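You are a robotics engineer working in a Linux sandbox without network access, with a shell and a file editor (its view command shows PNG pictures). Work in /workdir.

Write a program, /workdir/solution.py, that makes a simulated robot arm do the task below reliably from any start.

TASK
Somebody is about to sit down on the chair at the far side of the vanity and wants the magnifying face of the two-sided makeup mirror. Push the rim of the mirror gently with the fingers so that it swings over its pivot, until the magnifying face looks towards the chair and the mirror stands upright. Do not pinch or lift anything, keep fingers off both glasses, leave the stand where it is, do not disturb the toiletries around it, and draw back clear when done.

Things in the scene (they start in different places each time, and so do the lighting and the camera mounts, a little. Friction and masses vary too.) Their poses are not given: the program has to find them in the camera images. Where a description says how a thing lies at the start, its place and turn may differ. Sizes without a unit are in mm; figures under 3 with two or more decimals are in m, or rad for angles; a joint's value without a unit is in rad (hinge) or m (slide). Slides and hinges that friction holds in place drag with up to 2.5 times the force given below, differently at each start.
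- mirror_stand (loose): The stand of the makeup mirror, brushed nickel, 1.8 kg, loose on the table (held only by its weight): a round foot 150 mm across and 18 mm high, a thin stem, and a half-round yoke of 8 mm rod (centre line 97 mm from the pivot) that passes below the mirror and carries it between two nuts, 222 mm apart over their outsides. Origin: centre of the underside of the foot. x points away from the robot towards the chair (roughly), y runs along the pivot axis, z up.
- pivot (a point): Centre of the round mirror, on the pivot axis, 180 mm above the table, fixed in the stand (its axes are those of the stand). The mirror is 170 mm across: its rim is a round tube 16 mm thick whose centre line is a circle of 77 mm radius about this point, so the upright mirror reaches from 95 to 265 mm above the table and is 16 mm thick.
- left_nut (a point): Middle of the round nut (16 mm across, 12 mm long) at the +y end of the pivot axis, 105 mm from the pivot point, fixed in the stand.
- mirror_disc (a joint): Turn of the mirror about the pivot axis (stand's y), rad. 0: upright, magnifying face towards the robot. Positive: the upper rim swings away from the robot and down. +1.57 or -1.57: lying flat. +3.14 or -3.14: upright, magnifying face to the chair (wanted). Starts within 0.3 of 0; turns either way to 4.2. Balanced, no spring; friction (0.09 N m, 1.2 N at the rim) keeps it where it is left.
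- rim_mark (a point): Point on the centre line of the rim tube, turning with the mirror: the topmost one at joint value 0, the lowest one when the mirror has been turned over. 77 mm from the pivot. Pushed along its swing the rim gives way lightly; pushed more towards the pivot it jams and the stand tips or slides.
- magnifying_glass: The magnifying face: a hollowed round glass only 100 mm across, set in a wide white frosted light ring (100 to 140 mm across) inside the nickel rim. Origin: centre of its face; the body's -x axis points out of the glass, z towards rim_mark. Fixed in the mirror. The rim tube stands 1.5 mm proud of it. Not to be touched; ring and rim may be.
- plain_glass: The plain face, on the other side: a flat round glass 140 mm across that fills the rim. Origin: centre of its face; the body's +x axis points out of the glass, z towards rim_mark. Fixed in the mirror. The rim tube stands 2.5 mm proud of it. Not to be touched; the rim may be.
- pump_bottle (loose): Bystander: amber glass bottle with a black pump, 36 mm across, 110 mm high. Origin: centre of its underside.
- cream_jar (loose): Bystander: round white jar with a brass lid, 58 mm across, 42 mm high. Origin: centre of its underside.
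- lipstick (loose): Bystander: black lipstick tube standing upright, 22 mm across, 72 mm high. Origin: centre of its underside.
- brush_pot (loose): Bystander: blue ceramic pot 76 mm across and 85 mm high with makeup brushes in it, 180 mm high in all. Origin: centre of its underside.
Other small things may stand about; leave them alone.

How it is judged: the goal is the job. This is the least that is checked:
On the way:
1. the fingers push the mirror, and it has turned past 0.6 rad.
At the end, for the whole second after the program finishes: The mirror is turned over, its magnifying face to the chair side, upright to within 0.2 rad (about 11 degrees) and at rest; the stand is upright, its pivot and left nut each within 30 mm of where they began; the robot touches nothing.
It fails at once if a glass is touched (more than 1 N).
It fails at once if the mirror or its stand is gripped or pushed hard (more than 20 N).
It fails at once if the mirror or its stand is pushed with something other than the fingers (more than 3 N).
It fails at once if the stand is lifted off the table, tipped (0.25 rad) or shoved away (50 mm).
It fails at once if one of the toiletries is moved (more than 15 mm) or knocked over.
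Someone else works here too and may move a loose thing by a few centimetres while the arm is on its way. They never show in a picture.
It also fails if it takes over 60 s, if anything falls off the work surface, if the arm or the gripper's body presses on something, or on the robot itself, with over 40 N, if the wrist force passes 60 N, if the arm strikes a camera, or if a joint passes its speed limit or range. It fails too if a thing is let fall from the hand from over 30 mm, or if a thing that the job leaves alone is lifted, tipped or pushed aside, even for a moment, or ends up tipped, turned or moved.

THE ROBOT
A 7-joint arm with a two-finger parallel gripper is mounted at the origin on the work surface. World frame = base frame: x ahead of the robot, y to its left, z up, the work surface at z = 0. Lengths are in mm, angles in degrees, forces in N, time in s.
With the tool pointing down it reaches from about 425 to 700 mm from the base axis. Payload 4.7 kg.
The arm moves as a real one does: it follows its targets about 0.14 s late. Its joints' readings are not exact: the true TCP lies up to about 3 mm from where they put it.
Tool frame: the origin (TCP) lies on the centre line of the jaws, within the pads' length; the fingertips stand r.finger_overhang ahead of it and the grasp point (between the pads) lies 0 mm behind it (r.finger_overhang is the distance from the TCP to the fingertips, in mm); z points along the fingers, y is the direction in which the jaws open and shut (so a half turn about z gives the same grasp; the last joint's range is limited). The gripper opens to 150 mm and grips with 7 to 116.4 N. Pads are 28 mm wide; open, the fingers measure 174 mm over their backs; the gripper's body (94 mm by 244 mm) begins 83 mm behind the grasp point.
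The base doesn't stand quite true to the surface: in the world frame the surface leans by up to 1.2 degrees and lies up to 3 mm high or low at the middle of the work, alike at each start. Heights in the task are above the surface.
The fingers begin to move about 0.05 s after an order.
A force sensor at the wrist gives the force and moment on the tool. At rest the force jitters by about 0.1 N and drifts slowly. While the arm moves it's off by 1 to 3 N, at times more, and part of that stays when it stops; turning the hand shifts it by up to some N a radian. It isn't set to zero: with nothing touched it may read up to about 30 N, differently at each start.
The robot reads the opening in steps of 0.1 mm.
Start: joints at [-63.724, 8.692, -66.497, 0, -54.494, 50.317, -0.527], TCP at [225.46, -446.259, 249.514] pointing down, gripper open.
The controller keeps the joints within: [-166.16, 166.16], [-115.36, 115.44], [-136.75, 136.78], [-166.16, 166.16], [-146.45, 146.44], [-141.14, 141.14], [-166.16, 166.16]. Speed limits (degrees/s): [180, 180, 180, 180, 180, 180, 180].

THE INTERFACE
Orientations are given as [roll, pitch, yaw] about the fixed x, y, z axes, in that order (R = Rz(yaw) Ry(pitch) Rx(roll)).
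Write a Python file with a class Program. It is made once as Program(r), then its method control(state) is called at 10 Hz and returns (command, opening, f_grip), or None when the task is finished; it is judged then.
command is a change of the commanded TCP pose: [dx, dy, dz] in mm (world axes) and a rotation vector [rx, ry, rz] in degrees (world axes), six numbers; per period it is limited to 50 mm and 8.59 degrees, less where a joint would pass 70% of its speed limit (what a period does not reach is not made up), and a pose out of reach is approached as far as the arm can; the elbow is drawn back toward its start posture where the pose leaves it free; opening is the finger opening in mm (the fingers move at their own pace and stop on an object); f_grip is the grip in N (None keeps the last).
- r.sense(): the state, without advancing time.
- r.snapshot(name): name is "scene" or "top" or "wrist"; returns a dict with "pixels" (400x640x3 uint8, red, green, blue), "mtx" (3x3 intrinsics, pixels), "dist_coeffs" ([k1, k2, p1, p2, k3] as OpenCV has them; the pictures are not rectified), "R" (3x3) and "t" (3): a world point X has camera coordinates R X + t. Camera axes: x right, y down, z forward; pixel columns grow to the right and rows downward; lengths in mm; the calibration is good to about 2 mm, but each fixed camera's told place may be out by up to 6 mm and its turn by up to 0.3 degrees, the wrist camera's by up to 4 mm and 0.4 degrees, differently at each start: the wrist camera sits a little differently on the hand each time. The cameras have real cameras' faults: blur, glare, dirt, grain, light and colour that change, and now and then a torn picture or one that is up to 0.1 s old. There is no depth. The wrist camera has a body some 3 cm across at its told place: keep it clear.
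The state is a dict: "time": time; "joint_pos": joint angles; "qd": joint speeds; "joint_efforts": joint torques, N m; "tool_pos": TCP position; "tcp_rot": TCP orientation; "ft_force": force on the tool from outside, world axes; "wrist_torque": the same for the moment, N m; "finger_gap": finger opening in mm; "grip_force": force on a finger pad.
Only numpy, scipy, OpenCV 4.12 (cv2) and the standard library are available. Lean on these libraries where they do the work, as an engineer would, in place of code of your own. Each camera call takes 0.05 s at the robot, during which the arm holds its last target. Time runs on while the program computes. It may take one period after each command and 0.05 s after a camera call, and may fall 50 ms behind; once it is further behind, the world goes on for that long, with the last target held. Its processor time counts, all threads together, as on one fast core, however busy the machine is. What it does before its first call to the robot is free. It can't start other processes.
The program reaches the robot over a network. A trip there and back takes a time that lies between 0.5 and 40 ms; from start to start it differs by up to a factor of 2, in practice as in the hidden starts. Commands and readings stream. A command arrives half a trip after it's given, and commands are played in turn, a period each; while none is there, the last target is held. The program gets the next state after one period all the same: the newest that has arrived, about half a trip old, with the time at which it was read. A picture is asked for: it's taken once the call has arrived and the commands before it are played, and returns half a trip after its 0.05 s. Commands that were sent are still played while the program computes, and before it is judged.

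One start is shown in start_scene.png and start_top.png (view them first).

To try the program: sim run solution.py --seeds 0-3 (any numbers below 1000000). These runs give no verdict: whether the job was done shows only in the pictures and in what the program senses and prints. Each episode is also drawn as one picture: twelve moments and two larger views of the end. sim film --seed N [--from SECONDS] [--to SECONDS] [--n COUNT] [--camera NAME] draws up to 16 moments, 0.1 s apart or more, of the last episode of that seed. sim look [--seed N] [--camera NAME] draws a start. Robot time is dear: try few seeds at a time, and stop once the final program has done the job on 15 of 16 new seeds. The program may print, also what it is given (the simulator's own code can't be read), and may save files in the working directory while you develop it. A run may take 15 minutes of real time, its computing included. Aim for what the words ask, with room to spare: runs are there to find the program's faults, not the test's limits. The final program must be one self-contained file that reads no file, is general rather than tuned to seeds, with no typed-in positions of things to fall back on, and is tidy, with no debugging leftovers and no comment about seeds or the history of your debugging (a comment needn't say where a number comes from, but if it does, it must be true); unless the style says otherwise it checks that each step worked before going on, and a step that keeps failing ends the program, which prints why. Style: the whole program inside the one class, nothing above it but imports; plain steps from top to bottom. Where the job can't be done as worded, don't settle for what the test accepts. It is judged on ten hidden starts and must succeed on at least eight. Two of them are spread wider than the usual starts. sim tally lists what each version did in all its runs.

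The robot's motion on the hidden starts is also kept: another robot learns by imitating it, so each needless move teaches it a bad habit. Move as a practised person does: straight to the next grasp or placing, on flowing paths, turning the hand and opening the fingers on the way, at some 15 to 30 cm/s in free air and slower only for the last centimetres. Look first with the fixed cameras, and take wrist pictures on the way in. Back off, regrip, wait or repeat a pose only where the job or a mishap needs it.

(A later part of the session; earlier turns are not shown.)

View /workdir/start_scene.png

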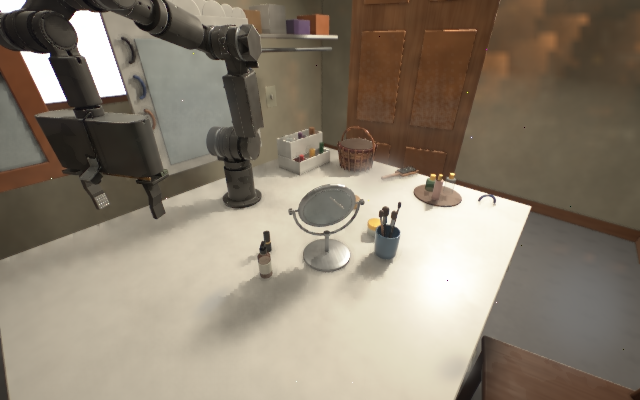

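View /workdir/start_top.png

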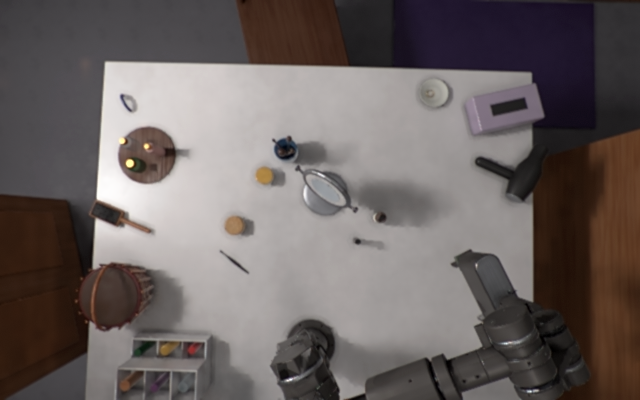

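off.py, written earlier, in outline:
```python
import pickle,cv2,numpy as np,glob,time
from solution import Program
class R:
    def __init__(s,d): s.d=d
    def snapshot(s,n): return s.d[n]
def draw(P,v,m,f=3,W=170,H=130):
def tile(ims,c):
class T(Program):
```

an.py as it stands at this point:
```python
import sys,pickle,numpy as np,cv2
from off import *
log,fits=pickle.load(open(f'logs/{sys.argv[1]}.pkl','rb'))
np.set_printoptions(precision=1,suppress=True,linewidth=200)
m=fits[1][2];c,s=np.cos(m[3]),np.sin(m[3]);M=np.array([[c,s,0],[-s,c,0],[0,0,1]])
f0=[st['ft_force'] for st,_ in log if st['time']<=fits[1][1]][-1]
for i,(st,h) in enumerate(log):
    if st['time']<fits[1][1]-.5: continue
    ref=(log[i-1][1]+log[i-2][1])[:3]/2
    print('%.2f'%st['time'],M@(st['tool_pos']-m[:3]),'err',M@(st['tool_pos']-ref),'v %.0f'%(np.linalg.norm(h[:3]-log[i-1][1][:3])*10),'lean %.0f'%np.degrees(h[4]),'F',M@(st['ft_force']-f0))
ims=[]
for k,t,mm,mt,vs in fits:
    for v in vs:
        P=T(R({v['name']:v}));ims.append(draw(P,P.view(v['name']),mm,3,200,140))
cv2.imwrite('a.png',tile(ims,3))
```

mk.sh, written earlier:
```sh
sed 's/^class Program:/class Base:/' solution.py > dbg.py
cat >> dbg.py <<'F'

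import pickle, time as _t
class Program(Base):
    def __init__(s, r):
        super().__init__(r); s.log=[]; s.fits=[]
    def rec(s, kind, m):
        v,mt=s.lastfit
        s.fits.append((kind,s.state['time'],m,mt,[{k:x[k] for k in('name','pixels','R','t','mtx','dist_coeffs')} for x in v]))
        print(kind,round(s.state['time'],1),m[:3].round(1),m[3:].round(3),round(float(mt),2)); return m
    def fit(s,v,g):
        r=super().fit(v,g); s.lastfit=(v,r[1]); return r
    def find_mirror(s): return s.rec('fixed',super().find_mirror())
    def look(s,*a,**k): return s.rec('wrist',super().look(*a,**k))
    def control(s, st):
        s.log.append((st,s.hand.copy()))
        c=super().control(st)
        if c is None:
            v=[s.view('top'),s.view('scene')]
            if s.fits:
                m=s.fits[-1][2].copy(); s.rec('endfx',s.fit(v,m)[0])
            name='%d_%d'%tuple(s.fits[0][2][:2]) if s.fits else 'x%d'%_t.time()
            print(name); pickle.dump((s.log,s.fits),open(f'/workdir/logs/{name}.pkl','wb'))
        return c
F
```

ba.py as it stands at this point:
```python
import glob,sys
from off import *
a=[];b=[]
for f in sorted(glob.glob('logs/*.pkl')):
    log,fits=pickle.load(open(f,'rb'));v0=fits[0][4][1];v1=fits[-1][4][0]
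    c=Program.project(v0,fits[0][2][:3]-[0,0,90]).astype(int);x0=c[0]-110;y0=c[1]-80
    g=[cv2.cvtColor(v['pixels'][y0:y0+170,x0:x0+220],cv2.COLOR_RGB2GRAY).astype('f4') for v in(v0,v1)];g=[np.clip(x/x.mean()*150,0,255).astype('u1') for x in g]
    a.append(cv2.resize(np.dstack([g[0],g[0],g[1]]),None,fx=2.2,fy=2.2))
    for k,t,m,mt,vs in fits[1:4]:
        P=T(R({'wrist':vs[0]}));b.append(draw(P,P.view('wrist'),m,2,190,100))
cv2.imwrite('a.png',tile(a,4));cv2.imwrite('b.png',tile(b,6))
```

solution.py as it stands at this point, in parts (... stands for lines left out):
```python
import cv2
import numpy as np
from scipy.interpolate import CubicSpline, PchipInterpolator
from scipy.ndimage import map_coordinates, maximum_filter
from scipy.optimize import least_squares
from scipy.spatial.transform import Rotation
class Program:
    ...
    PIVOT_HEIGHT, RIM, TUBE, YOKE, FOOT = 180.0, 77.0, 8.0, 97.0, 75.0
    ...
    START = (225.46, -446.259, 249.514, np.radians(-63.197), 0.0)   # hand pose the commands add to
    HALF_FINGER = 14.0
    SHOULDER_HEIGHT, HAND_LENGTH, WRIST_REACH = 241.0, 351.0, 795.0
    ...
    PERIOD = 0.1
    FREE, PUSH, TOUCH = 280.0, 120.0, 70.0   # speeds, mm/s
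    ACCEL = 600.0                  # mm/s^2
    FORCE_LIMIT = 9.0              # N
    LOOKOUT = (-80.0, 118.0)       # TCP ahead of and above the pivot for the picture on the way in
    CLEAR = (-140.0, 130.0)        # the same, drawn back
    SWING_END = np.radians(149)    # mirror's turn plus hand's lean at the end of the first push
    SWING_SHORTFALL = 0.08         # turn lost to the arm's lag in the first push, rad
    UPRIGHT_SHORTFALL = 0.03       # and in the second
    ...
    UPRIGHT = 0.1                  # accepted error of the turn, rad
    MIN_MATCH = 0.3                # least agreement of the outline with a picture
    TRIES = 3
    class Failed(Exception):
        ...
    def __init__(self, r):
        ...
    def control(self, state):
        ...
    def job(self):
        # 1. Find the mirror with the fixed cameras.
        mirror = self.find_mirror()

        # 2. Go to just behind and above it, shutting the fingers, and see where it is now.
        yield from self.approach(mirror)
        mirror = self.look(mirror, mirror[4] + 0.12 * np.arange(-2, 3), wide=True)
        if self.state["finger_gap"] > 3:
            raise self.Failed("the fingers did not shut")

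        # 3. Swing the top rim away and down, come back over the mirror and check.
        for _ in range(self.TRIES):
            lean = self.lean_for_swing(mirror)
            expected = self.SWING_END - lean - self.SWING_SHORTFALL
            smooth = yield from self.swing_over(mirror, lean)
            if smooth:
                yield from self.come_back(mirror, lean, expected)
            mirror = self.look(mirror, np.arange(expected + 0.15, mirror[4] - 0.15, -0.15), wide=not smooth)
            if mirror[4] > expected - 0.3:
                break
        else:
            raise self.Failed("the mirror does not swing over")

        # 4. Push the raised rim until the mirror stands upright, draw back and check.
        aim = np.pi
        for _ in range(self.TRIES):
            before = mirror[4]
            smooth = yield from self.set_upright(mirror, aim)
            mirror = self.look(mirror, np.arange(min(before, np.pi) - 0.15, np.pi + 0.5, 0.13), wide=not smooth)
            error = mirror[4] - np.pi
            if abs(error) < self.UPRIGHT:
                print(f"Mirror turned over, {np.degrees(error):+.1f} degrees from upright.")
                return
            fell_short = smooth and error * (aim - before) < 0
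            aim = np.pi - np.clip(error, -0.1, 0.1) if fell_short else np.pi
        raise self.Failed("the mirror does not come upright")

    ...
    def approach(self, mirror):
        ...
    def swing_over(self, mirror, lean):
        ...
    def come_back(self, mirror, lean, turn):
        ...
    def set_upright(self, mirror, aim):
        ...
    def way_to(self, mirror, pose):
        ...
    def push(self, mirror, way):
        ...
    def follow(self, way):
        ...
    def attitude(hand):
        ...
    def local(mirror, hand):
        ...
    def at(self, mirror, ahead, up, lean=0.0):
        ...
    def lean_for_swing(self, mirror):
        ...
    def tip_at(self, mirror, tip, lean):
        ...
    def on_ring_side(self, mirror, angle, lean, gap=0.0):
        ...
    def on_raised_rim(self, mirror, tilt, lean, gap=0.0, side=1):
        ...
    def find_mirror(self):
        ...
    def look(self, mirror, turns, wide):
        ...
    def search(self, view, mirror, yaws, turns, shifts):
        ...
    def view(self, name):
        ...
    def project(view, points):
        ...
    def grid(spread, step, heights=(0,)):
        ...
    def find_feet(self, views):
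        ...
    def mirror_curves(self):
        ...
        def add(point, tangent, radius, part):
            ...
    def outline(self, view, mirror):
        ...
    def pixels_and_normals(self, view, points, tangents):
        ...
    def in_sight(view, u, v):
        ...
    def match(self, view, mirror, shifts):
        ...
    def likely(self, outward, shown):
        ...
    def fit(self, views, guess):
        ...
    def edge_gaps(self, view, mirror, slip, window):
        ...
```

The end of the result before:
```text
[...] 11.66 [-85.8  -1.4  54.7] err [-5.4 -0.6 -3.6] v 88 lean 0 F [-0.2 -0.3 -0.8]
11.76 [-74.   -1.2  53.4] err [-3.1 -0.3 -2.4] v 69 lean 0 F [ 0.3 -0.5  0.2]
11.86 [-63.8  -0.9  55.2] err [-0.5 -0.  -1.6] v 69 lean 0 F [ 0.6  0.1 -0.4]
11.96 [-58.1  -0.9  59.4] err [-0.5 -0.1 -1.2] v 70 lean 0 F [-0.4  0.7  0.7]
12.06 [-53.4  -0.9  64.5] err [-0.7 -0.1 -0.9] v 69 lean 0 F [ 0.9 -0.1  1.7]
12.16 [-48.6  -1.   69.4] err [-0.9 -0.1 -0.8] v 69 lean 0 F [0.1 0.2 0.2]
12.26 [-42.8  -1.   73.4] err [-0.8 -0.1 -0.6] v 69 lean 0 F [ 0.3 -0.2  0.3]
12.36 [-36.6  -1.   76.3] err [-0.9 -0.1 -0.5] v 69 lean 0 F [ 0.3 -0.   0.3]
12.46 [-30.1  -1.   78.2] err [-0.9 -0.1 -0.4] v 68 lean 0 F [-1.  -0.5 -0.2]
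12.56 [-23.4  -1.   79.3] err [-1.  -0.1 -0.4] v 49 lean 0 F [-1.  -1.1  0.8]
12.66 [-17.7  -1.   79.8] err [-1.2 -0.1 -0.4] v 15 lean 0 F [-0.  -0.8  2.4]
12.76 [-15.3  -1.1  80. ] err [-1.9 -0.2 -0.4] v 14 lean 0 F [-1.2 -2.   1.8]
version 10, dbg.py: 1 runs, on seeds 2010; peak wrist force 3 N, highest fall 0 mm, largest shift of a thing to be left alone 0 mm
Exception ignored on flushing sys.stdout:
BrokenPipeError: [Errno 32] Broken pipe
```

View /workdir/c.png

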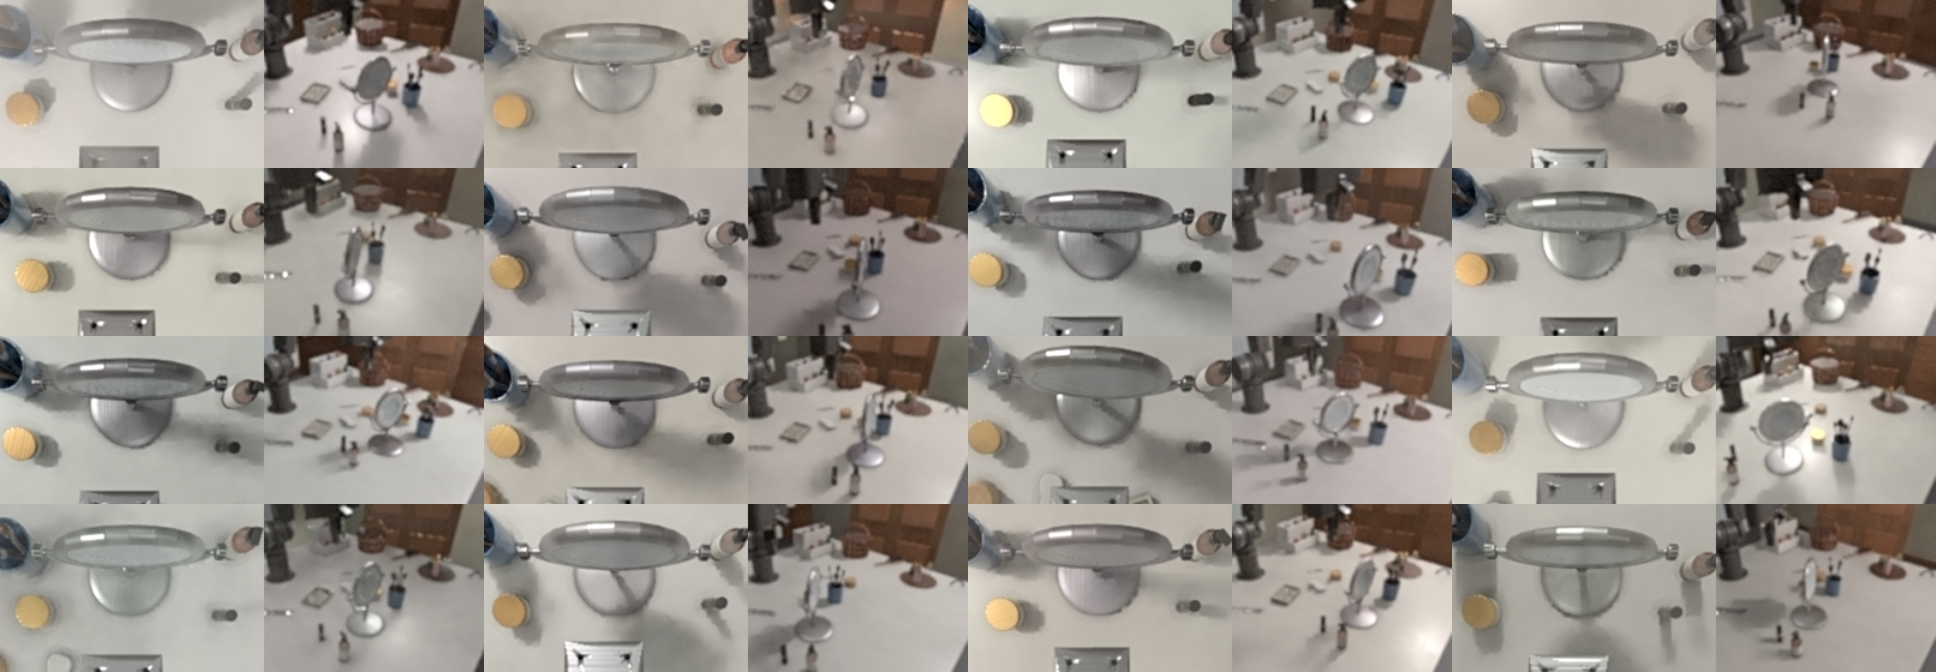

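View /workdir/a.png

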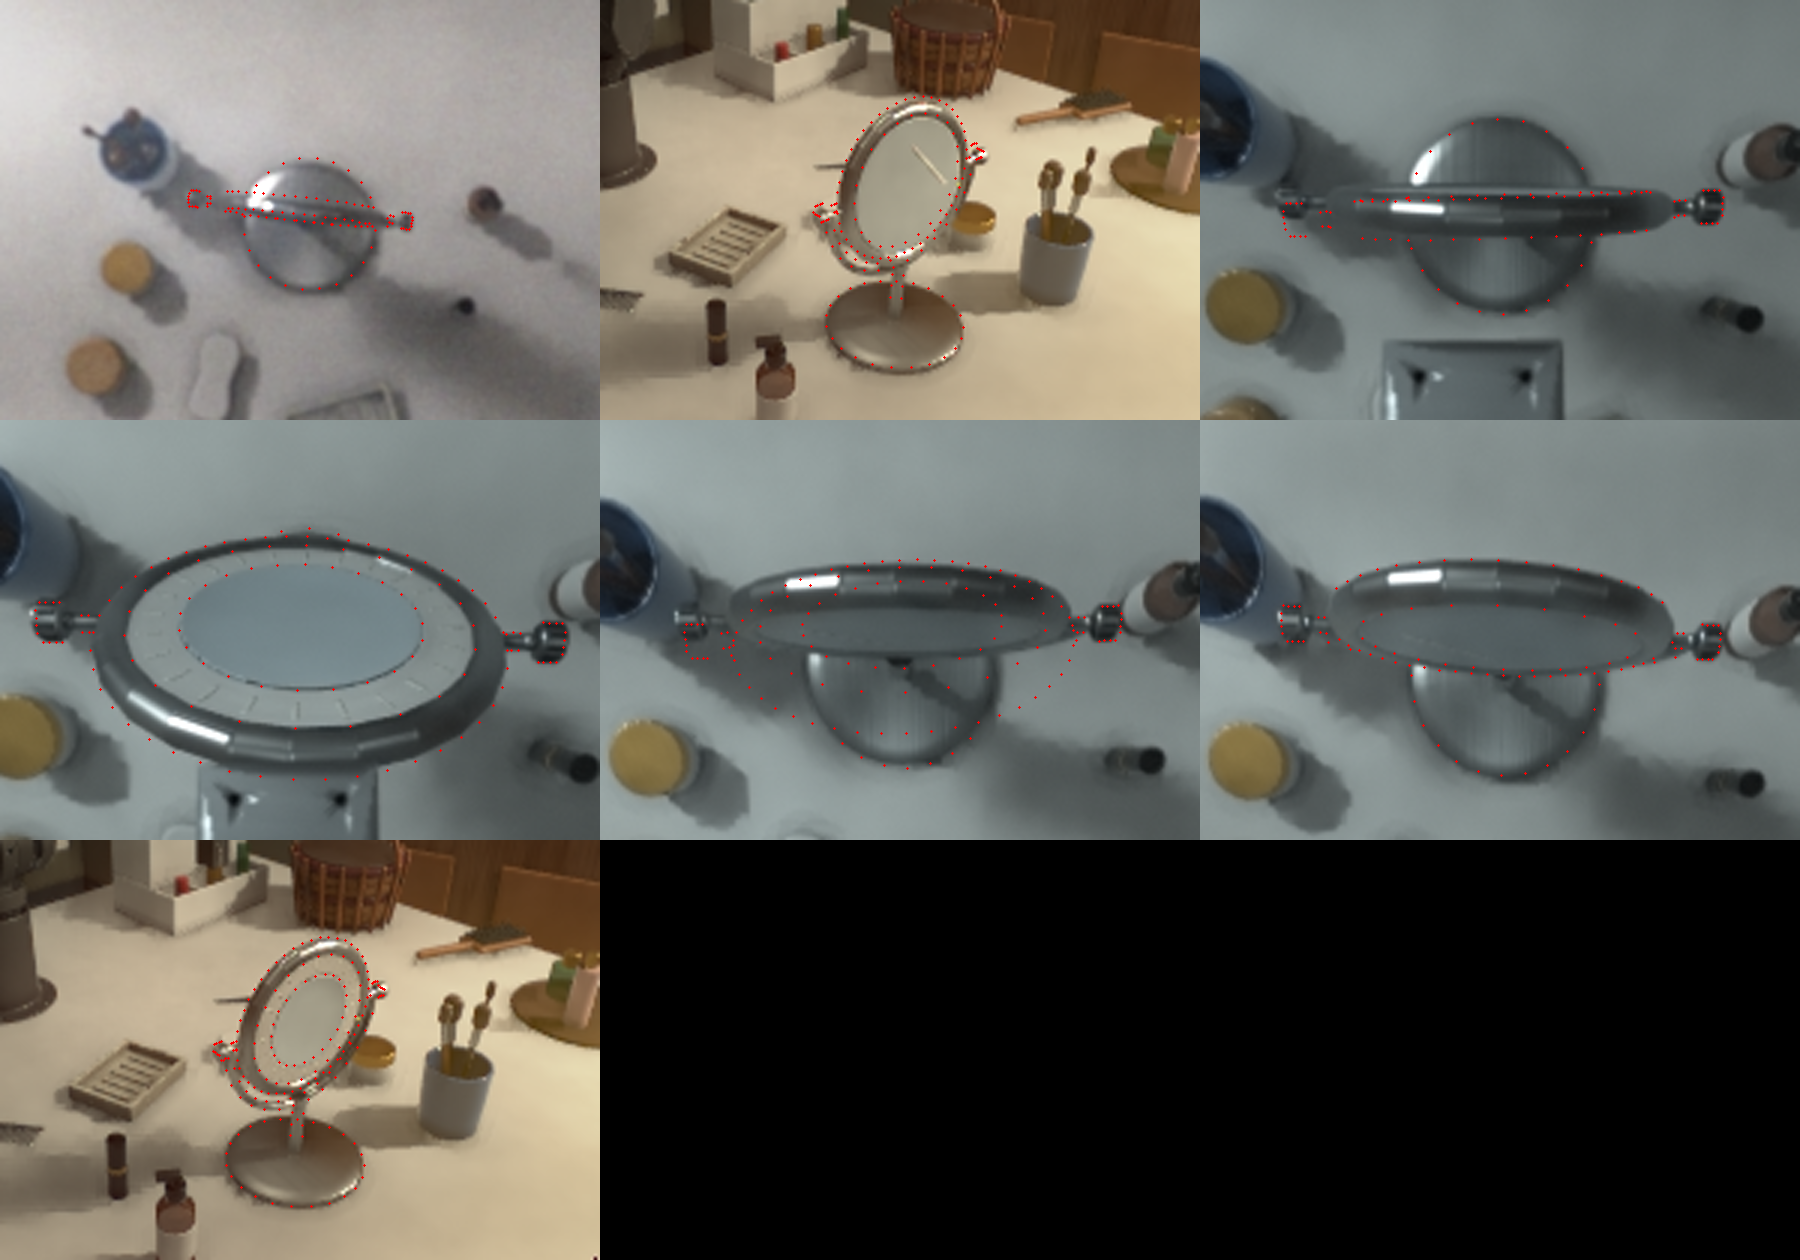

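```bash
cd /workdir; cp solution.py v9.py; python3 - <<'E'
s=open('solution.py').read()
def rep(a,b):
    global s
    assert s.count(a)==1,a
    s=s.replace(a,b)
def between(a,b,new):
    global s
    i=s.index(a);j=s.index(b,i) if b else len(s); s=s[:i]+new+s[j:]
rep("self.look(mirror, mirror[4] + 0.12 * np.arange(-2, 3), wide=True)","self.look(mirror, mirror[4], least=mirror[4] - 0.2, wide=True)")
rep("self.look(mirror, np.arange(expected + 0.15, mirror[4] - 0.15, -0.15), wide=not smooth)","self.look(mirror, expected, least=mirror[4], wide=not smooth)")
rep("self.look(mirror, np.arange(min(before, np.pi) - 0.15, np.pi + 0.5, 0.13), wide=not smooth)","self.look(mirror, np.pi, least=min(before, np.pi - 0.2), wide=not smooth)")
between("    def look(","    def view(",'''    def look(self, mirror, expected, least, wide):
        """Mirror pose from a wrist picture, given where it was last seen and its expected and least turn.

        A wide look allows for the stand having been moved by some centimetres since.
        """
        def merit(candidate):
            pose, match = candidate
            return match - self.SURPRISE * max(abs(pose[4] - expected) - 0.2, 0)

        turns = np.arange(expected + 0.24, least - 0.1, -0.12)
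        for attempt in range(self.TRIES):
            view = self.view("wrist")
            spread = 80 if attempt else 64 if wide else 12
            yaws = np.radians(np.arange(-20, 21, 5) if attempt else np.arange(-10, 11, 5) if wide else [0])
            rough = self.search(view, mirror, mirror[3] + yaws, turns, self.grid(spread, 4))
            fits = []
            for pose, _ in sorted(rough, key=merit)[-3:]:
                finer = self.search(view, pose, pose[3] + np.radians([-2, 0, 2]),
                                    pose[4] + 0.05 * np.arange(-2, 3), self.grid(6, 1.5, (-3.5, 0, 3.5)))
                fits.append(self.fit([view], max(finer, key=merit)[0]))
            found, match = max(fits, key=merit)
            if match > self.MIN_MATCH:
                # One picture tells the height poorly, so it counts for half at the most.
                found[2] = (found[2] + mirror[2]) / 2 if wide else mirror[2]
                return found
        raise self.Failed("the wrist camera does not show the mirror")

    def search(self, view, mirror, yaws, turns, shifts):
        """A (pose, match) for each yaw and turn, at its best shift."""
        guesses = np.array([np.r_[mirror[:3], yaw, turn] for yaw in yaws for turn in turns])
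        scores = np.array([self.match(view, guess, shifts) for guess in guesses])
        guesses[:, :3] += shifts[scores.argmax(axis=1)]
        return list(zip(guesses, scores.max(axis=1)))

''')
rep("    TRIES = 3\n","    SURPRISE = 0.1                 # extra agreement asked of an unexpected turn, per rad\n    TRIES = 3\n")
open('solution.py','w').write(s)
E
cat > rob4.py <<'E'
import glob
from off import *
def one(f):
    log,fits=pickle.load(open(f,'rb'));o=[];prev=fits[0][2]
    for j,(k,t,m,mt,vs) in enumerate(fits):
        if k!='wrist':continue
        lk=lambda *a,**k:Program(R({'wrist':vs[0]})).look(*a,**k)
        if j==1: w=lk(prev,prev[4],prev[4]-.2,True);o.append(f'1:{m[4]:.2f}/{w[4]:.2f} d{np.hypot(*(w-m)[:2]):.1f}')
        elif m[4]<2.7 and j==2: o.append(f'mid:{m[4]:.2f}/{lk(prev,2.5,0,False)[4]:.2f} as-end {lk(prev,np.pi,min(2.4,m[4]),False)[4]:.2f}')
        else: o.append(f'end:{m[4]:.2f}/{lk(prev,np.pi,2.4,False)[4]:.2f}')
        if j==1: o.append(f'as-mid {lk(m,2.5,m[4],False)[4]:.2f}')
        prev=m
    return f+' '+' | '.join(o)
from multiprocessing import Pool
for r in Pool(4).imap(one,sorted(glob.glob('old/*.pkl'))+glob.glob('logs/*.pkl')): print(r)
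E
OMP_NUM_THREADS=1 python3 rob4.py; mv logs/* old/; sh mk.sh; sim run dbg.py --seeds 2007,2012; sim tally | tail -1
```

```text
old/453_195.pkl 1:0.13/0.13 d0.1 | as-mid 2.74 | mid:2.49/2.49 as-end 2.49 | end:3.15/3.15
old/478_-85.pkl 1:-0.15/-0.14 d0.2 | as-mid 2.84 | mid:2.55/2.57 as-end 2.55 | end:3.12/3.13
old/497_24.pkl 1:0.30/0.30 d0.0 | as-mid 2.71 | mid:2.54/2.57 as-end 2.54 | end:3.12/3.12
old/499_-221.pkl 1:-0.25/-0.25 d0.1 | as-mid 2.90 | mid:2.50/2.50 as-end 2.50 | end:3.14/3.14
old/512_55.pkl 1:-0.07/-0.07 d0.0 | as-mid 2.72 | mid:2.53/2.53 as-end 2.53 | end:3.12/3.12
old/538_47.pkl 1:0.16/0.16 d0.1 | as-mid 2.61 | mid:2.50/2.50 as-end 2.50 | end:3.16/3.15
old/584_94.pkl 1:0.05/0.05 d0.0 | as-mid 2.86 | mid:2.51/2.51 as-end 2.51 | end:3.12/3.13
old/593_1.pkl 1:0.14/0.14 d0.0 | as-mid 2.66 | mid:2.49/2.49 as-end 2.49 | end:3.14/3.13
old/596_43.pkl 1:0.26/0.26 d0.1 | as-mid 2.76 | mid:2.50/2.50 as-end 2.50 | end:3.16/3.16
old/602_-100.pkl 1:-0.15/-0.15 d0.0 | as-mid 2.86 | mid:2.49/2.49 as-end 2.49 | end:3.12/3.12
old/610_-85.pkl 1:-0.24/-0.25 d0.4 | as-mid 2.89 | mid:2.44/2.44 as-end 2.44 | end:3.18/3.09
old/614_-146.pkl 1:-0.00/-0.01 d0.0 | as-mid 2.87 | mid:1.59/1.59 as-end 1.59 | end:2.52/2.52 | end:2.94/2.94 | end:3.31/3.31 | end:3.13/3.13
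old/615_189.pkl 1:-0.14/-0.14 d0.1 | as-mid 2.70 | mid:2.45/2.45 as-end 2.45 | end:3.14/3.13
old/634_90.pkl 1:-0.08/-0.08 d0.0 | as-mid 2.74 | mid:2.49/2.49 as-end 2.49 | end:3.13/3.13
old/635_-42.pkl 1:-0.27/-0.27 d0.0 | as-mid 2.88 | mid:2.48/2.48 as-end 2.48 | end:3.14/3.14
old/676_158.pkl 1:0.12/0.17 d1.1 | as-mid 2.73 | mid:2.32/2.21 as-end 2.20 | end:3.05/3.04
old/678_160.pkl 1:0.17/0.17 d0.1 | as-mid 2.76 | mid:2.35/2.32 as-end 2.32 | end:3.12/3.12
old/680_79.pkl 1:0.31/0.31 d0.0 | as-mid 2.51 | mid:2.37/2.37 as-end 2.37 | end:3.12/3.10
old/681_48.pkl 1:0.02/0.02 d0.0 | as-mid 2.86 | mid:2.37/2.37 as-end 2.37 | end:3.12/3.13
logs/536_27.pkl 1:-0.05/-0.05 d0.0 | as-mid 2.89 | mid:2.57/2.60 as-end 2.58 | end:2.55/3.12 | end:3.17/3.17
seed 2007: ran (11.91 s, 0.48 s of it while the program computed)
  peaks (forces smoothed over 0.04 s; joint_speed as a share of its limit): {'wrist_N': 4.5, 'joint_speed': 0.23}
  printed:
    fixed 0.0 [639.3 -70.6 178.3] [-0.127  0.074] 0.48 z 180.3
    wrist 3.0 [645.9 -75.6 177.2] [-0.151 -0.065] 0.7 z 176.1
    wrist 7.9 [645.2 -74.8 177.2] [-0.148  2.458] 0.52 z 171.2
    wrist 10.5 [643.6 -76.1 177.2] [-0.148  3.119] 0.57 z 175.4
    Mirror turned over, -1.3 degrees from upright.
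    endfx 10.5 [642.  -70.9 176.6] [-0.138  3.095] 0.51 z 176.6
    639_-70
seed 2012: ran (11.67 s, 0.47 s of it while the program computed)
  peaks (forces smoothed over 0.04 s; joint_speed as a share of its limit): {'wrist_N': 4.17, 'joint_speed': 0.21}
  printed:
    fixed 0.0 [572.  -11.1 179.8] [0.018 0.169] 0.42 z 179.5
    wrist 3.0 [570.   -9.5 180. ] [0.019 0.134] 0.52 z 180.2
    wrist 7.7 [569.7  -9.7 180. ] [0.018 2.51 ] 0.46 z 177.3
    wrist 10.2 [569.  -10.3 180. ] [0.018 3.126] 0.47 z 179.9
    Mirror turned over, -0.9 degrees from upright.
    endfx 10.2 [573.9  -8.7 179.3] [-0.014  3.129] 0.37 z 179.3
    571_-11
seed 2007 drawn, picture: /workdir/pics/film_51_2007.png
seed 2012 drawn, picture: /workdir/pics/film_51_2012.png
2 run
The program as it stands hasn't run.
```

```bash
cd /workdir; sim tally | tail -2; python3 - <<'E'
s=open('solution.py').read()
def rep(a,b):
    global s
    assert s.count(a)==1,a
    s=s.replace(a,b)
rep("match - self.SURPRISE * max(abs(pose[4] - expected) - 0.2, 0)","match - self.SURPRISE * (abs(pose[4] - expected) > 0.3)")
rep("SURPRISE = 0.1                 # extra agreement asked of an unexpected turn, per rad","SURPRISE = 0.04                # extra agreement asked of an unexpected turn")
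rep('''            if mirror[4] > expected - 0.3:
''','''            if mirror[4] > expected + 0.25:
                mirror[4] -= np.pi   # beyond the push's reach: the like outline of the unturned mirror
            if mirror[4] > expected - 0.3:
''')
open('solution.py','w').write(s)
E
OMP_NUM_THREADS=1 python3 rob4.py
```

```text
version 11, dbg.py: 2 runs, on seeds 2007,2012; peak wrist force 4 N, highest fall 0 mm, largest shift of a thing to be left alone 0 mm
The program as it stands hasn't run.
old/453_195.pkl 1:0.13/0.13 d0.1 | as-mid 0.13 | mid:2.49/2.49 as-end 2.49 | end:3.15/3.15
old/478_-85.pkl 1:-0.15/-0.14 d0.8 | as-mid -0.14 | mid:2.55/2.57 as-end 2.55 | end:3.12/3.13
old/497_24.pkl 1:0.30/0.30 d0.0 | as-mid 2.71 | mid:2.54/2.57 as-end 2.54 | end:3.12/3.12
old/499_-221.pkl 1:-0.25/-0.25 d0.1 | as-mid -0.25 | mid:2.50/2.50 as-end 2.50 | end:3.14/3.14
old/512_55.pkl 1:-0.07/-0.07 d0.0 | as-mid -0.07 | mid:2.53/2.53 as-end 2.53 | end:3.12/3.12
old/536_27.pkl 1:-0.05/-0.05 d0.0 | as-mid -0.05 | mid:2.57/2.60 as-end 2.58 | end:2.55/3.12 | end:3.17/3.17
old/538_47.pkl 1:0.16/0.16 d0.1 | as-mid 0.16 | mid:2.50/2.50 as-end 2.50 | end:3.16/3.15
old/584_94.pkl 1:0.05/0.05 d0.0 | as-mid 0.05 | mid:2.51/2.51 as-end 2.51 | end:3.12/3.13
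old/593_1.pkl 1:0.14/0.14 d0.0 | as-mid 0.14 | mid:2.49/2.49 as-end 2.49 | end:3.14/3.13
old/596_43.pkl 1:0.26/0.26 d0.1 | as-mid 0.27 | mid:2.50/2.50 as-end 2.50 | end:3.16/3.16
old/602_-100.pkl 1:-0.15/-0.15 d0.0 | as-mid -0.15 | mid:2.49/2.49 as-end 2.49 | end:3.12/3.12
old/610_-85.pkl 1:-0.24/-0.25 d0.4 | as-mid -0.25 | mid:2.44/2.44 as-end 2.44 | end:3.18/3.09
old/614_-146.pkl 1:-0.00/-0.01 d0.0 | as-mid -0.00 | mid:1.59/1.59 as-end 1.59 | end:2.52/2.52 | end:2.94/2.94 | end:3.31/3.31 | end:3.13/3.13
old/615_189.pkl 1:-0.14/-0.14 d0.1 | as-mid -0.14 | mid:2.45/2.45 as-end 2.45 | end:3.14/3.13
old/634_90.pkl 1:-0.08/-0.08 d0.0 | as-mid 2.75 | mid:2.49/2.49 as-end 2.49 | end:3.13/3.13
old/635_-42.pkl 1:-0.27/-0.27 d0.0 | as-mid -0.27 | mid:2.48/2.48 as-end 2.48 | end:3.14/3.14
old/676_158.pkl 1:0.12/0.17 d1.1 | as-mid 0.17 | mid:2.32/2.21 as-end 2.20 | end:3.05/3.04
old/678_160.pkl 1:0.17/0.17 d0.1 | as-mid 0.17 | mid:2.35/2.32 as-end 2.32 | end:3.12/3.12
old/680_79.pkl 1:0.31/0.31 d0.0 | as-mid 0.31 | mid:2.37/2.37 as-end 2.37 | end:3.12/3.10
old/681_48.pkl 1:0.02/0.02 d0.0 | as-mid 0.02 | mid:2.37/2.37 as-end 2.37 | end:3.12/3.12
logs/571_-11.pkl 1:0.13/0.13 d0.0 | as-mid 0.13 | mid:2.51/2.51 as-end 2.51 | end:3.13/3.13
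logs/639_-70.pkl 1:-0.06/-0.06 d0.0 | as-mid -0.06 | mid:2.46/2.46 as-end 2.46 | end:3.12/3.12
```

```bash
cd /workdir; python3 - <<'E'
import cv2,numpy as np
ims=[]
for s in range(2000,2016):
    im=cv2.imread(f'pics/film_48_{s}.png',0).astype('f4');a=im[0:225,0:300][70:180,100:230];b=im[450:675,900:1200][70:180,100:230]
    d=(b/np.median(b)-a/np.median(a));t=np.hstack([a,np.clip(128+400*d,0,255)]).astype('u1')
    t=cv2.resize(t,None,fx=1.9,fy=1.9,interpolation=cv2.INTER_CUBIC);cv2.putText(t,str(s),(5,200),0,.6,0,2);ims.append(t)
cv2.imwrite('c.png',np.vstack([np.hstack(ims[i:i+4]) for i in range(0,16,4)]))
E
```

View /workdir/c.png

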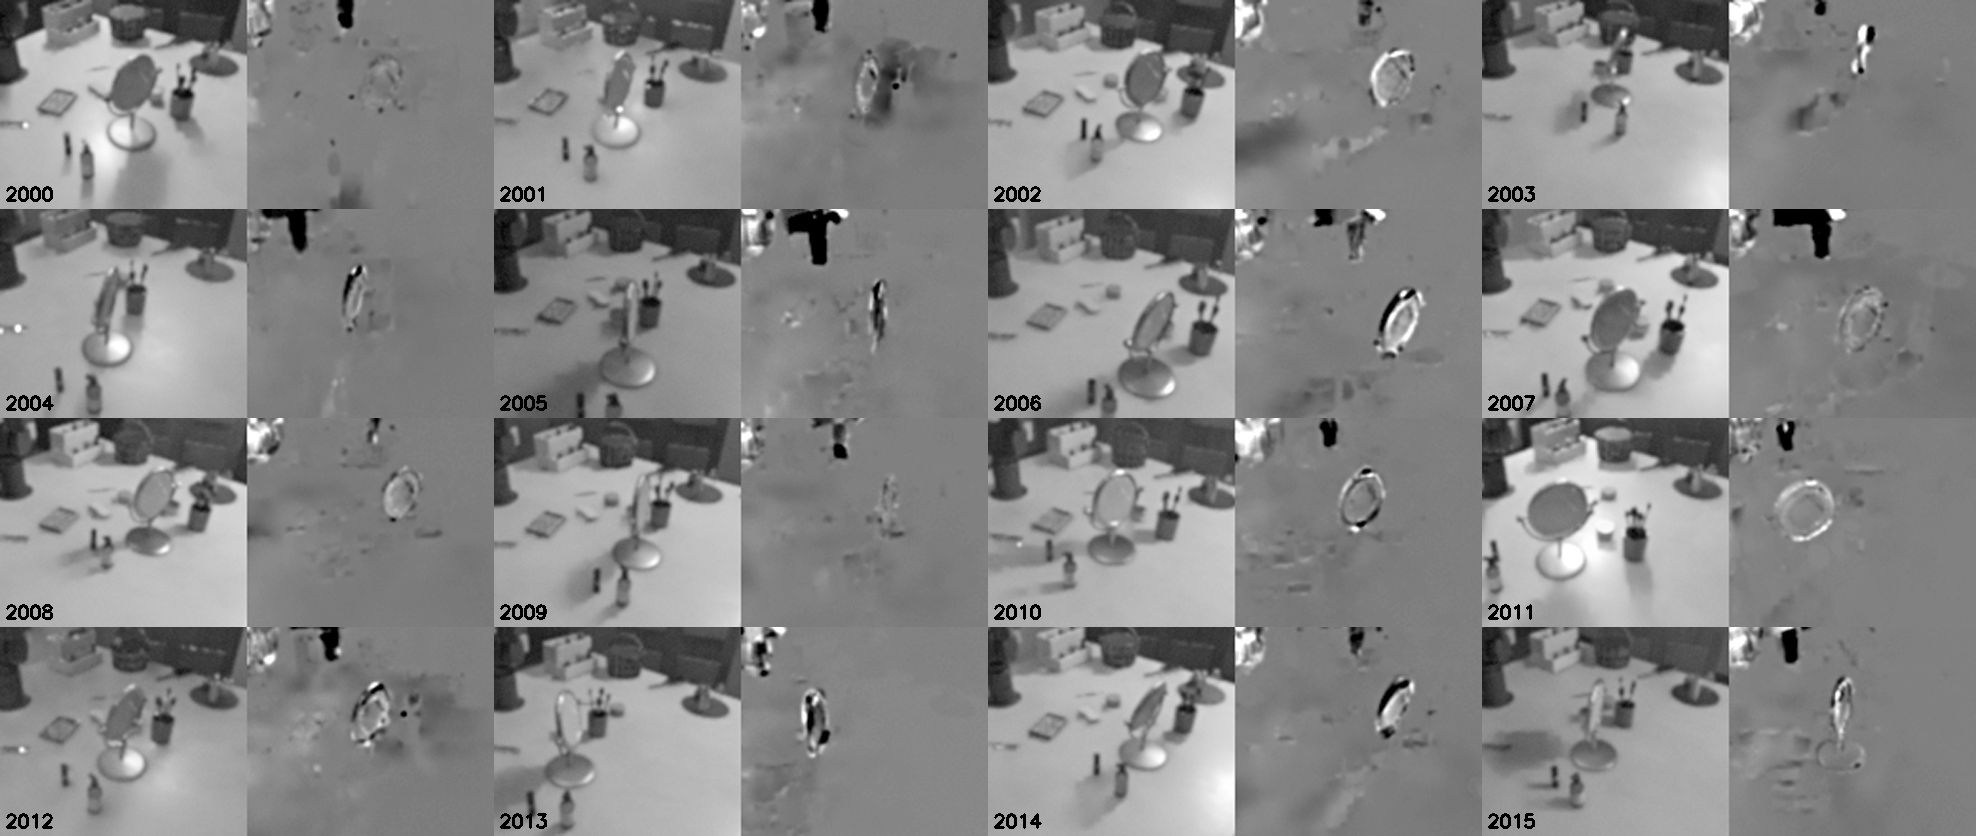

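```bash
cd /workdir; mv logs/* old/; sh mk.sh; sim run dbg.py --seeds 2015; sim tally | tail -2; python3 an.py $(basename logs/*.pkl .pkl)
```

```text
seed 2015: ran (11.77 s, 0.47 s of it while the program computed)
  peaks (forces smoothed over 0.04 s; joint_speed as a share of its limit): {'wrist_N': 3.91, 'joint_speed': 0.18}
  printed:
    fixed 0.0 [535.8  -0.7 179.6] [0.419 0.098] 0.44 z 179.7
    wrist 3.0 [531.6   2.  179.8] [0.412 0.078] 0.48 z 180.1
    wrist 7.8 [528.5   0.6 179.8] [0.43  2.488] 0.39 z 177.3
    wrist 10.3 [ 5.276e+02 -3.000e-01  1.798e+02] [0.427 3.118] 0.52 z 180.0
    Mirror turned over, -1.4 degrees from upright.
    endfx 10.3 [527.4   2.9 176.5] [0.424 3.123] 0.43 z 176.5
    535_0
seed 2015 drawn, picture: /workdir/pics/film_52_2015.png
1 run
version 12, dbg.py: 1 runs, on seeds 2015; peak wrist force 4 N, highest fall 0 mm, largest shift of a thing to be left alone 5 mm
The program as it stands hasn't run.
2.54 [-158.5  -59.2  115.5] err [-6.4  0.9 -0.6] v 241 lean 0 F [-0.8 -3.5  1.2]
2.64 [-139.3  -45.1  116.1] err [-6.7  0.7 -0.5] v 218 lean 0 F [-1.9 -2.8  1.3]
2.74 [-120.9  -31.2  116.6] err [-6.6  1.  -0.5] v 169 lean 0 F [-1.9 -0.6  2.4]
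2.84 [-104.   -17.4  116.8] err [-5.3  3.2 -0.5] v 112 lean 0 F [-2.5 -2.4 -1.8]
2.94 [-91.3  -6.8 117.1] err [-3.9  5.5 -0.5] v 56 lean 0 F [-2.  -0.9 -0.6]
3.04 [-83.   -2.9 117.4] err [-2.3  4.4 -0.3] v 14 lean 0 F [0. 0. 0.]
3.31 [-77.7  -3.5 117.7] err [ 0.1  1.7 -0.1] v 15 lean 0 F [-2.3 -1.9 -0.3]
3.41 [-76.9  -3.9 117.3] err [-0.3  0.8  0. ] v 58 lean 0 F [-2.4 -1.7 -0.4]
3.51 [-75.   -4.3 115.4] err [-1.3 -0.1  0.3] v 103 lean 0 F [-2.6 -1.6  0. ]
3.61 [-70.1  -4.4 111. ] err [-2.9 -1.1  0.5] v 118 lean 0 F [-4.  -1.7 -1.4]
3.71 [-61.4  -4.5 105. ] err [-3.3 -2.4  0.7] v 118 lean 0 F [-1.8 -3.2 -0.2]
3.81 [-51.4  -3.5  99. ] err [-3.3 -2.5  0.6] v 117 lean 0 F [-2.  -2.1  0.5]
3.91 [-40.3  -1.8  93.7] err [-2.7 -1.5  0.6] v 104 lean 0 F [-3.2 -2.7  0.3]
4.01 [-28.7  -0.7  89.7] err [-1.5 -0.7  0.5] v 82 lean 0 F [-2.9 -1.8  0.9]
4.11 [-18.2   0.3  87.7] err [0.  0.3 0.3] v 84 lean 0 F [-1.2 -1.9  0.1]
4.21 [-10.4   1.8  87.7] err [-0.4  1.8  0.1] v 104 lean 0 F [-4.7 -2.6  0.2]
4.31 [-2.7  1.2 88.4] err [-2.1  1.2 -0.6] v 116 lean 0 F [-5.7 -0.2 -0.7]
4.41 [ 8.3 -0.2 89.1] err [-2.  -0.2  0. ] v 119 lean 0 F [-4.7 -1.3  2.3]
4.51 [20.1 -1.1 87.4] err [-1.6 -1.1  0.9] v 118 lean 0 F [-3.9 -1.7  2.7]
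4.61 [30.9 -1.1 83. ] err [-1.8 -1.1  0.8] v 118 lean 0 F [-4.1 -1.7  2.3]
4.71 [41.1 -1.  77.2] err [-1.9 -1.   0.7] v 118 lean 0 F [-4.4 -1.8  2.2]
4.81 [50.6 -0.9 70.3] err [-1.8 -0.9  0.8] v 118 lean 0 F [-4.5 -2.3  2. ]
4.91 [58.6 -0.8 62.4] err [-2.3 -0.8  1.1] v 118 lean 0 F [-4.6 -2.4  2.8]
5.01 [65.5 -0.7 53.6] err [-2.9 -0.7  1.4] v 118 lean 0 F [-5.  -1.6  2.3]
5.11 [72.7 -0.8 44.7] err [-1.8 -0.8  2.5] v 118 lean 0 F [-4.  -1.6  0.7]
5.21 [80.1 -1.5 37.3] err [ 1.2 -1.5  6. ] v 118 lean 0 F [-3.5 -2.3  4.1]
5.31 [83.8 -1.3 24.9] err [ 2.5 -1.3  5.1] v 118 lean 0 F [-1.5 -1.8  3.7]
5.41 [85.5 -1.1 12. ] err [ 3.9 -1.1  4. ] v 118 lean 0 F [-0.8 -2.3  4.1]
5.51 [84.7 -0.8 -2.7] err [ 5.2 -0.8  0.8] v 118 lean 0 F [ 0.8 -3.9  1.8]
5.61 [ 80.7   0.2 -16.1] err [ 5.6  0.2 -1.7] v 118 lean 0 F [ 0.1 -2.8  1.8]
5.71 [ 76.    0.3 -25.9] err [ 7.   0.3 -1.4] v 102 lean 0 F [ 1.4 -2.7  1.7]
5.81 [ 70.3   0.4 -34.4] err [ 8.2  0.4 -1.5] v 58 lean 0 F [-0.1 -3.   1. ]
5.91 [ 65.    0.6 -40.1] err [ 8.8  0.6 -1.6] v 15 lean 0 F [ 1.8 -3.6  0.2]
6.01 [ 60.    1.4 -42.4] err [ 6.5  1.4 -1.4] v 15 lean 0 F [ 1.4 -2.2 -1. ]
6.11 [ 57.9   2.5 -42.2] err [ 4.2  2.5 -1.1] v 59 lean 0 F [-1.  -2.8  0. ]
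6.21 [ 57.4   2.7 -41.5] err [ 0.4  2.7 -2. ] v 105 lean 0 F [-1.4 -2.  -1.5]
6.31 [ 56.    3.2 -37.2] err [-8.1  3.2 -1.7] v 119 lean 0 F [-5.6 -0.8 -1. ]
6.41 [ 63.5   0.7 -30. ] err [-8.   0.7 -2.5] v 147 lean 0 F [-1.8 -1.8 -2.3]
6.51 [ 69.3  -0.4 -18.3] err [-5.3 -0.4 -3.3] v 200 lean 0 F [-1.5 -3.  -2.1]
6.61 [69.7 -0.9 -3.6] err [-2.3 -0.9 -5.6] v 252 lean 0 F [-1.5 -2.7 -1.3]
6.71 [63.5  1.3 15.2] err [-1.4  1.3 -8.3] v 269 lean 0 F [-2.4 -1.4 -1.2]
6.81 [55.6  0.8 40.9] err [ 1.3  0.8 -6.3] v 253 lean 0 F [-2.7 -1.9  2.6]
6.91 [42.6  0.5 64.2] err [ 2.3  0.5 -4.9] v 234 lean 0 F [-0.4 -4.8  1.7]
7.01 [26.5  0.2 83.9] err [ 3.4  0.2 -2.3] v 231 lean 0 F [-2.1 -2.9  0.8]
7.11 [  9.2  -0.8 101.1] err [ 5.7 -0.8  2.7] v 211 lean 0 F [-2.1 -3.1  1. ]
7.21 [-13.7   0.3 109.5] err [3.4 0.3 3.6] v 177 lean 0 F [-3.1 -2.1 -1.6]
7.31 [-34.3   1.1 113.1] err [1.9 1.1 4.8] v 156 lean 0 F [-1.9 -2.5 -0. ]
7.41 [-50.5   1.  110.8] err [1.7 1.  5.9] v 169 lean 0 F [-4.  -1.6  0.8]
7.51 [-63.5   1.  102.4] err [1.3 1.  7.1] v 168 lean 0 F [-3.6 -2.8  0.7]
7.61 [-73.4   1.   89.5] err [0.7 1.  8.1] v 117 lean 0 F [-2.6 -2.3  0.6]
7.71 [-80.2   1.2  76.8] err [-0.1  1.2  8.4] v 58 lean 0 F [-2.5 -2.2 -1. ]
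7.81 [-83.8   1.1  67.8] err [-0.5  1.1  7.6] v 15 lean 0 F [-3.4 -2.  -0.8]
7.99 [-85.2   0.7  59.2] err [-0.7  0.7  2.4] v 14 lean 0 F [-2.  -2.  -0.7]
8.09 [-85.    0.7  57.7] err [-0.8  0.8  2. ] v 48 lean 0 F [-2.2 -2.  -0.9]
8.19 [-83.7  -0.   57.2] err [-2.2  0.4  3. ] v 66 lean 0 F [-2.7 -1.6  0.7]
8.29 [-80.8  -0.6  51.6] err [-4.5  0.3 -0.5] v 63 lean 0 F [-2.9 -3.1 -1.1]
8.39 [-74.   -1.4  49.9] err [-3.8 -0.1 -2.5] v 69 lean 0 F [-2.  -1.3 -2.1]
8.49 [-68.1  -1.6  54. ] err [-3.1 -0.2 -2.1] v 69 lean 0 F [-5.  -3.  -2.1]
8.59 [-64.   -1.7  58.9] err [-3.5 -0.5 -2.5] v 67 lean 0 F [-4.9 -1.7 -2. ]
8.69 [-58.4  -2.3  64.7] err [-2.5 -1.4 -1.7] v 67 lean 0 F [-4.6 -1.8 -2. ]
8.79 [-52.9  -2.7  69.3] err [-2.3 -1.8 -1.2] v 67 lean 0 F [-4.8 -1.9 -1.3]
8.89 [-47.1  -2.8  72.8] err [-2.4 -2.1 -0.9] v 68 lean 0 F [-4.1 -2.  -2.8]
8.99 [-40.7  -2.7  75.4] err [-2.2 -2.1 -0.8] v 67 lean 0 F [-4.4 -1.7 -1.9]
9.09 [-33.8  -2.4  77.8] err [-1.6 -1.9 -0.6] v 47 lean 0 F [-4.1 -3.6 -1.5]
9.19 [-28.2  -2.   79.5] err [-1.5 -1.5 -0.4] v 14 lean 0 F [-3.8 -2.8 -2.2]
9.29 [-25.1  -1.8  80.3] err [-1.4 -1.4 -0.5] v 13 lean 0 F [-4.2 -3.2 -2.4]
9.39 [-24.6  -1.4  80.9] err [-0.9 -1.1 -0.3] v 52 lean 0 F [-4.1 -2.7 -1.8]
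9.49 [-24.7  -1.2  81.1] err [ 2.  -0.7 -1.4] v 104 lean 0 F [-3.4 -4.4 -3.3]
9.59 [-26.4   0.6  87.8] err [7.3 1.1 2. ] v 156 lean 0 F [-1.3 -0.9  1.4]
9.69 [-34.9   3.2  93.1] err [10.7  4.   2.1] v 208 lean 0 F [-0.8 -2.3  0.5]
9.79 [-53.8   2.9  99.6] err [8.5 4.  1.4] v 234 lean 0 F [-1.7 -2.4  0.3]
9.89 [-74.    1.4 108.2] err [8.7 2.9 1.6] v 208 lean 0 F [-1.8 -2.5 -0.6]
9.99 [-95.7   1.5 116.6] err [7.6 3.4 1.9] v 156 lean 0 F [-4.5 -0.4  0. ]
10.09 [-112.3    0.6  123.6] err [8.  2.8 2.3] v 104 lean 0 F [-2.4 -1.5  0.1]
10.19 [-125.4   -0.1  128.1] err [7.1 2.3 2.3] v 52 lean 0 F [-2.  -1.8 -0.2]
10.29 [-134.9   -0.7  129.9] err [4.9 1.8 1.3] v 13 lean 0 F [-3.6 -1.8 -0.4]
```

```bash
cd /workdir; awk 'length>120' solution.py; sim run solution.py --seeds 3000-3015 | grep -v drawn | paste - - - - | sed 's/peaks ([^)]*)//; s/, [0-9.]* s of it while the program computed//' ; sim tally | tail -1
python3 - <<'E'
import cv2,numpy as np,glob
ims=[]
for s in range(3000,3016):
    im=cv2.imread(glob.glob(f'pics/film_*_{s}.png')[0],0).astype('f4');a=im[0:225,0:300][70:180,100:230];b=im[450:675,900:1200][70:180,100:230]
    d=(b/np.median(b)-a/np.median(a));t=np.hstack([cv2.resize(im[760:900,200:400],(157,110)),np.clip(128+400*d,0,255)]).astype('u1')
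    t=cv2.resize(t,None,fx=1.7,fy=1.7,interpolation=cv2.INTER_CUBIC);cv2.putText(t,str(s),(5,180),0,.6,0,2);ims.append(t)
cv2.imwrite('c.png',np.vstack([np.hstack(ims[i:i+4]) for i in range(0,16,4)]))
E
```

View /workdir/c.png

```text
seed 3000: ran (11.37 s)	  : {'wrist_N': 3.69, 'joint_speed': 0.23}	  printed:	    Mirror turned over, +0.0 degrees from upright.
seed 3001: ran (12.16 s)	  : {'wrist_N': 3.42, 'joint_speed': 0.24}	  printed:	    Mirror turned over, -0.7 degrees from upright.
seed 3002: ran (11.57 s)	  : {'wrist_N': 3.28, 'joint_speed': 0.2}	  printed:	    Mirror turned over, +0.3 degrees from upright.
seed 3003: ran (11.98 s)	  : {'wrist_N': 3.31, 'joint_speed': 0.24}	  printed:	    Mirror turned over, -1.3 degrees from upright.
seed 3004: ran (11.73 s)	  : {'wrist_N': 3.71, 'joint_speed': 0.23}	  printed:	    Mirror turned over, -0.5 degrees from upright.
seed 3005: ran (11.9 s)	  : {'wrist_N': 3.3, 'joint_speed': 0.2}	  printed:	    Mirror turned over, -0.7 degrees from upright.
seed 3006: ran (11.98 s)	  : {'wrist_N': 4.46, 'joint_speed': 0.21}	  printed:	    Mirror turned over, -0.1 degrees from upright.
seed 3007: ran (11.73 s)	  : {'wrist_N': 3.73, 'joint_speed': 0.24}	  printed:	    Mirror turned over, +0.7 degrees from upright.
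seed 3008: ran (12.27 s)	  : {'wrist_N': 3.59, 'joint_speed': 0.24}	  printed:	    Mirror turned over, -0.6 degrees from upright.
seed 3009: ran (12.11 s)	  : {'wrist_N': 4.7, 'joint_speed': 0.24}	  printed:	    Mirror turned over, -0.0 degrees from upright.
seed 3010: ran (11.55 s)	  : {'wrist_N': 4.16, 'joint_speed': 0.22}	  printed:	    Mirror turned over, -0.1 degrees from upright.
seed 3011: ran (11.75 s)	  : {'wrist_N': 5.47, 'joint_speed': 0.21}	  printed:	    Mirror turned over, +0.8 degrees from upright.
seed 3012: ran (11.86 s)	  : {'wrist_N': 3.3, 'joint_speed': 0.22}	  printed:	    Mirror turned over, +0.4 degrees from upright.
seed 3013: ran (11.96 s)	  : {'wrist_N': 3.2, 'joint_speed': 0.22}	  printed:	    Mirror turned over, -0.5 degrees from upright.
seed 3014: ran (11.42 s)	  : {'wrist_N': 3.23, 'joint_speed': 0.19}	  printed:	    Mirror turned over, -0.8 degrees from upright.
seed 3015: ran (11.55 s)	  : {'wrist_N': 3.44, 'joint_speed': 0.22}	  printed:	    Mirror turned over, -1.0 degrees from upright.
16 run			
version 13, solution.py as it stands: 16 runs, on seeds 3000-3015; peak wrist force 6 N, highest fall 0 mm, largest shift of a thing to be left alone 2 mm
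```

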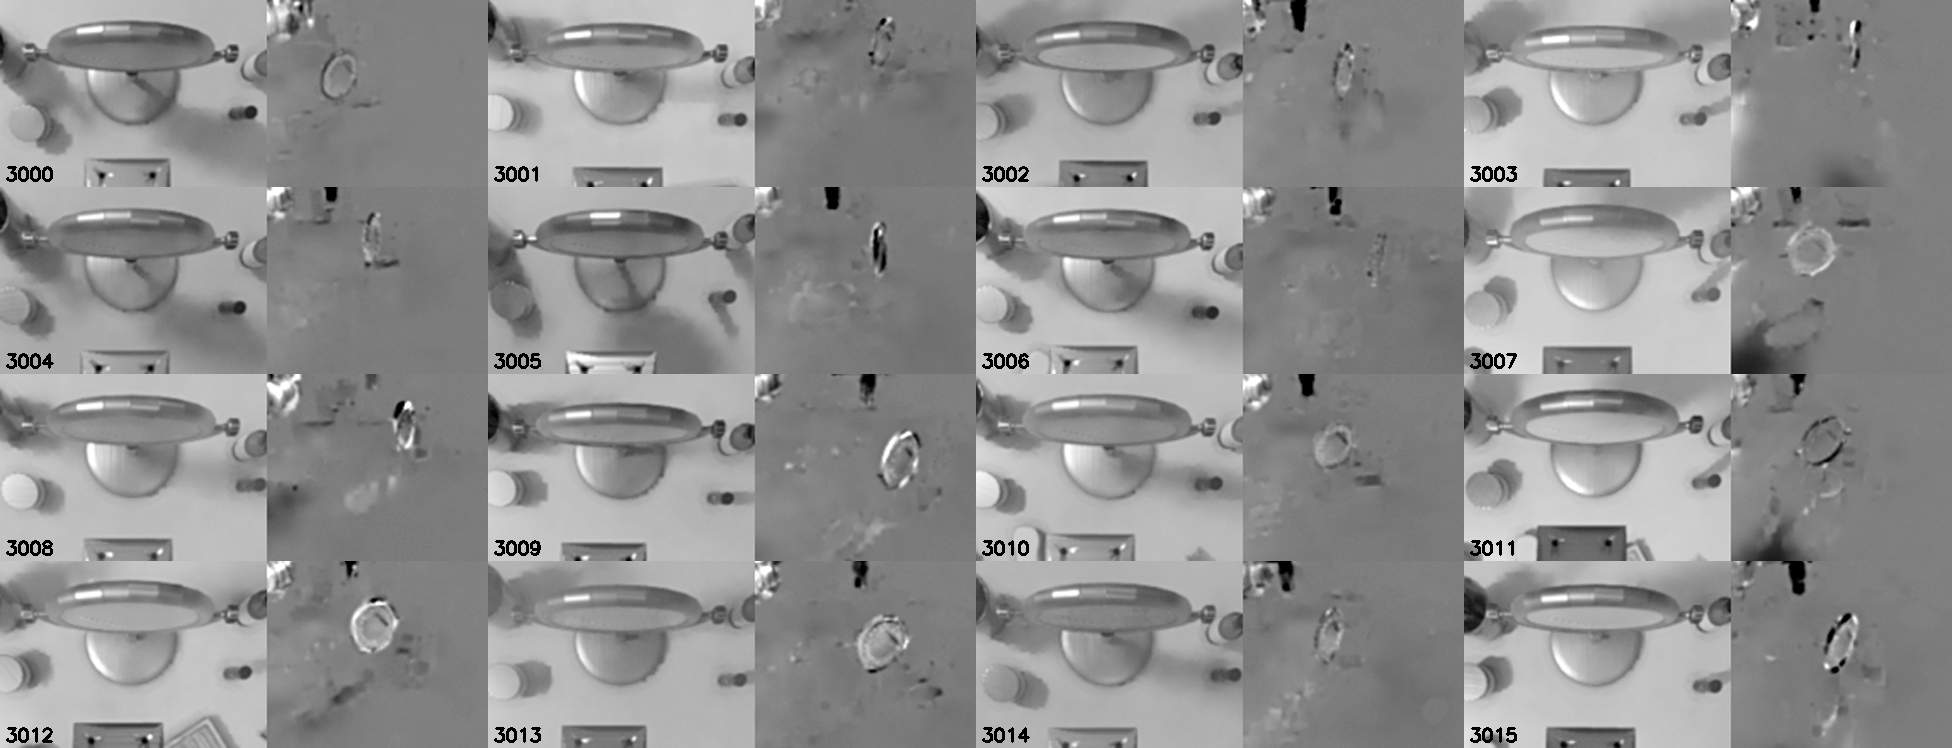

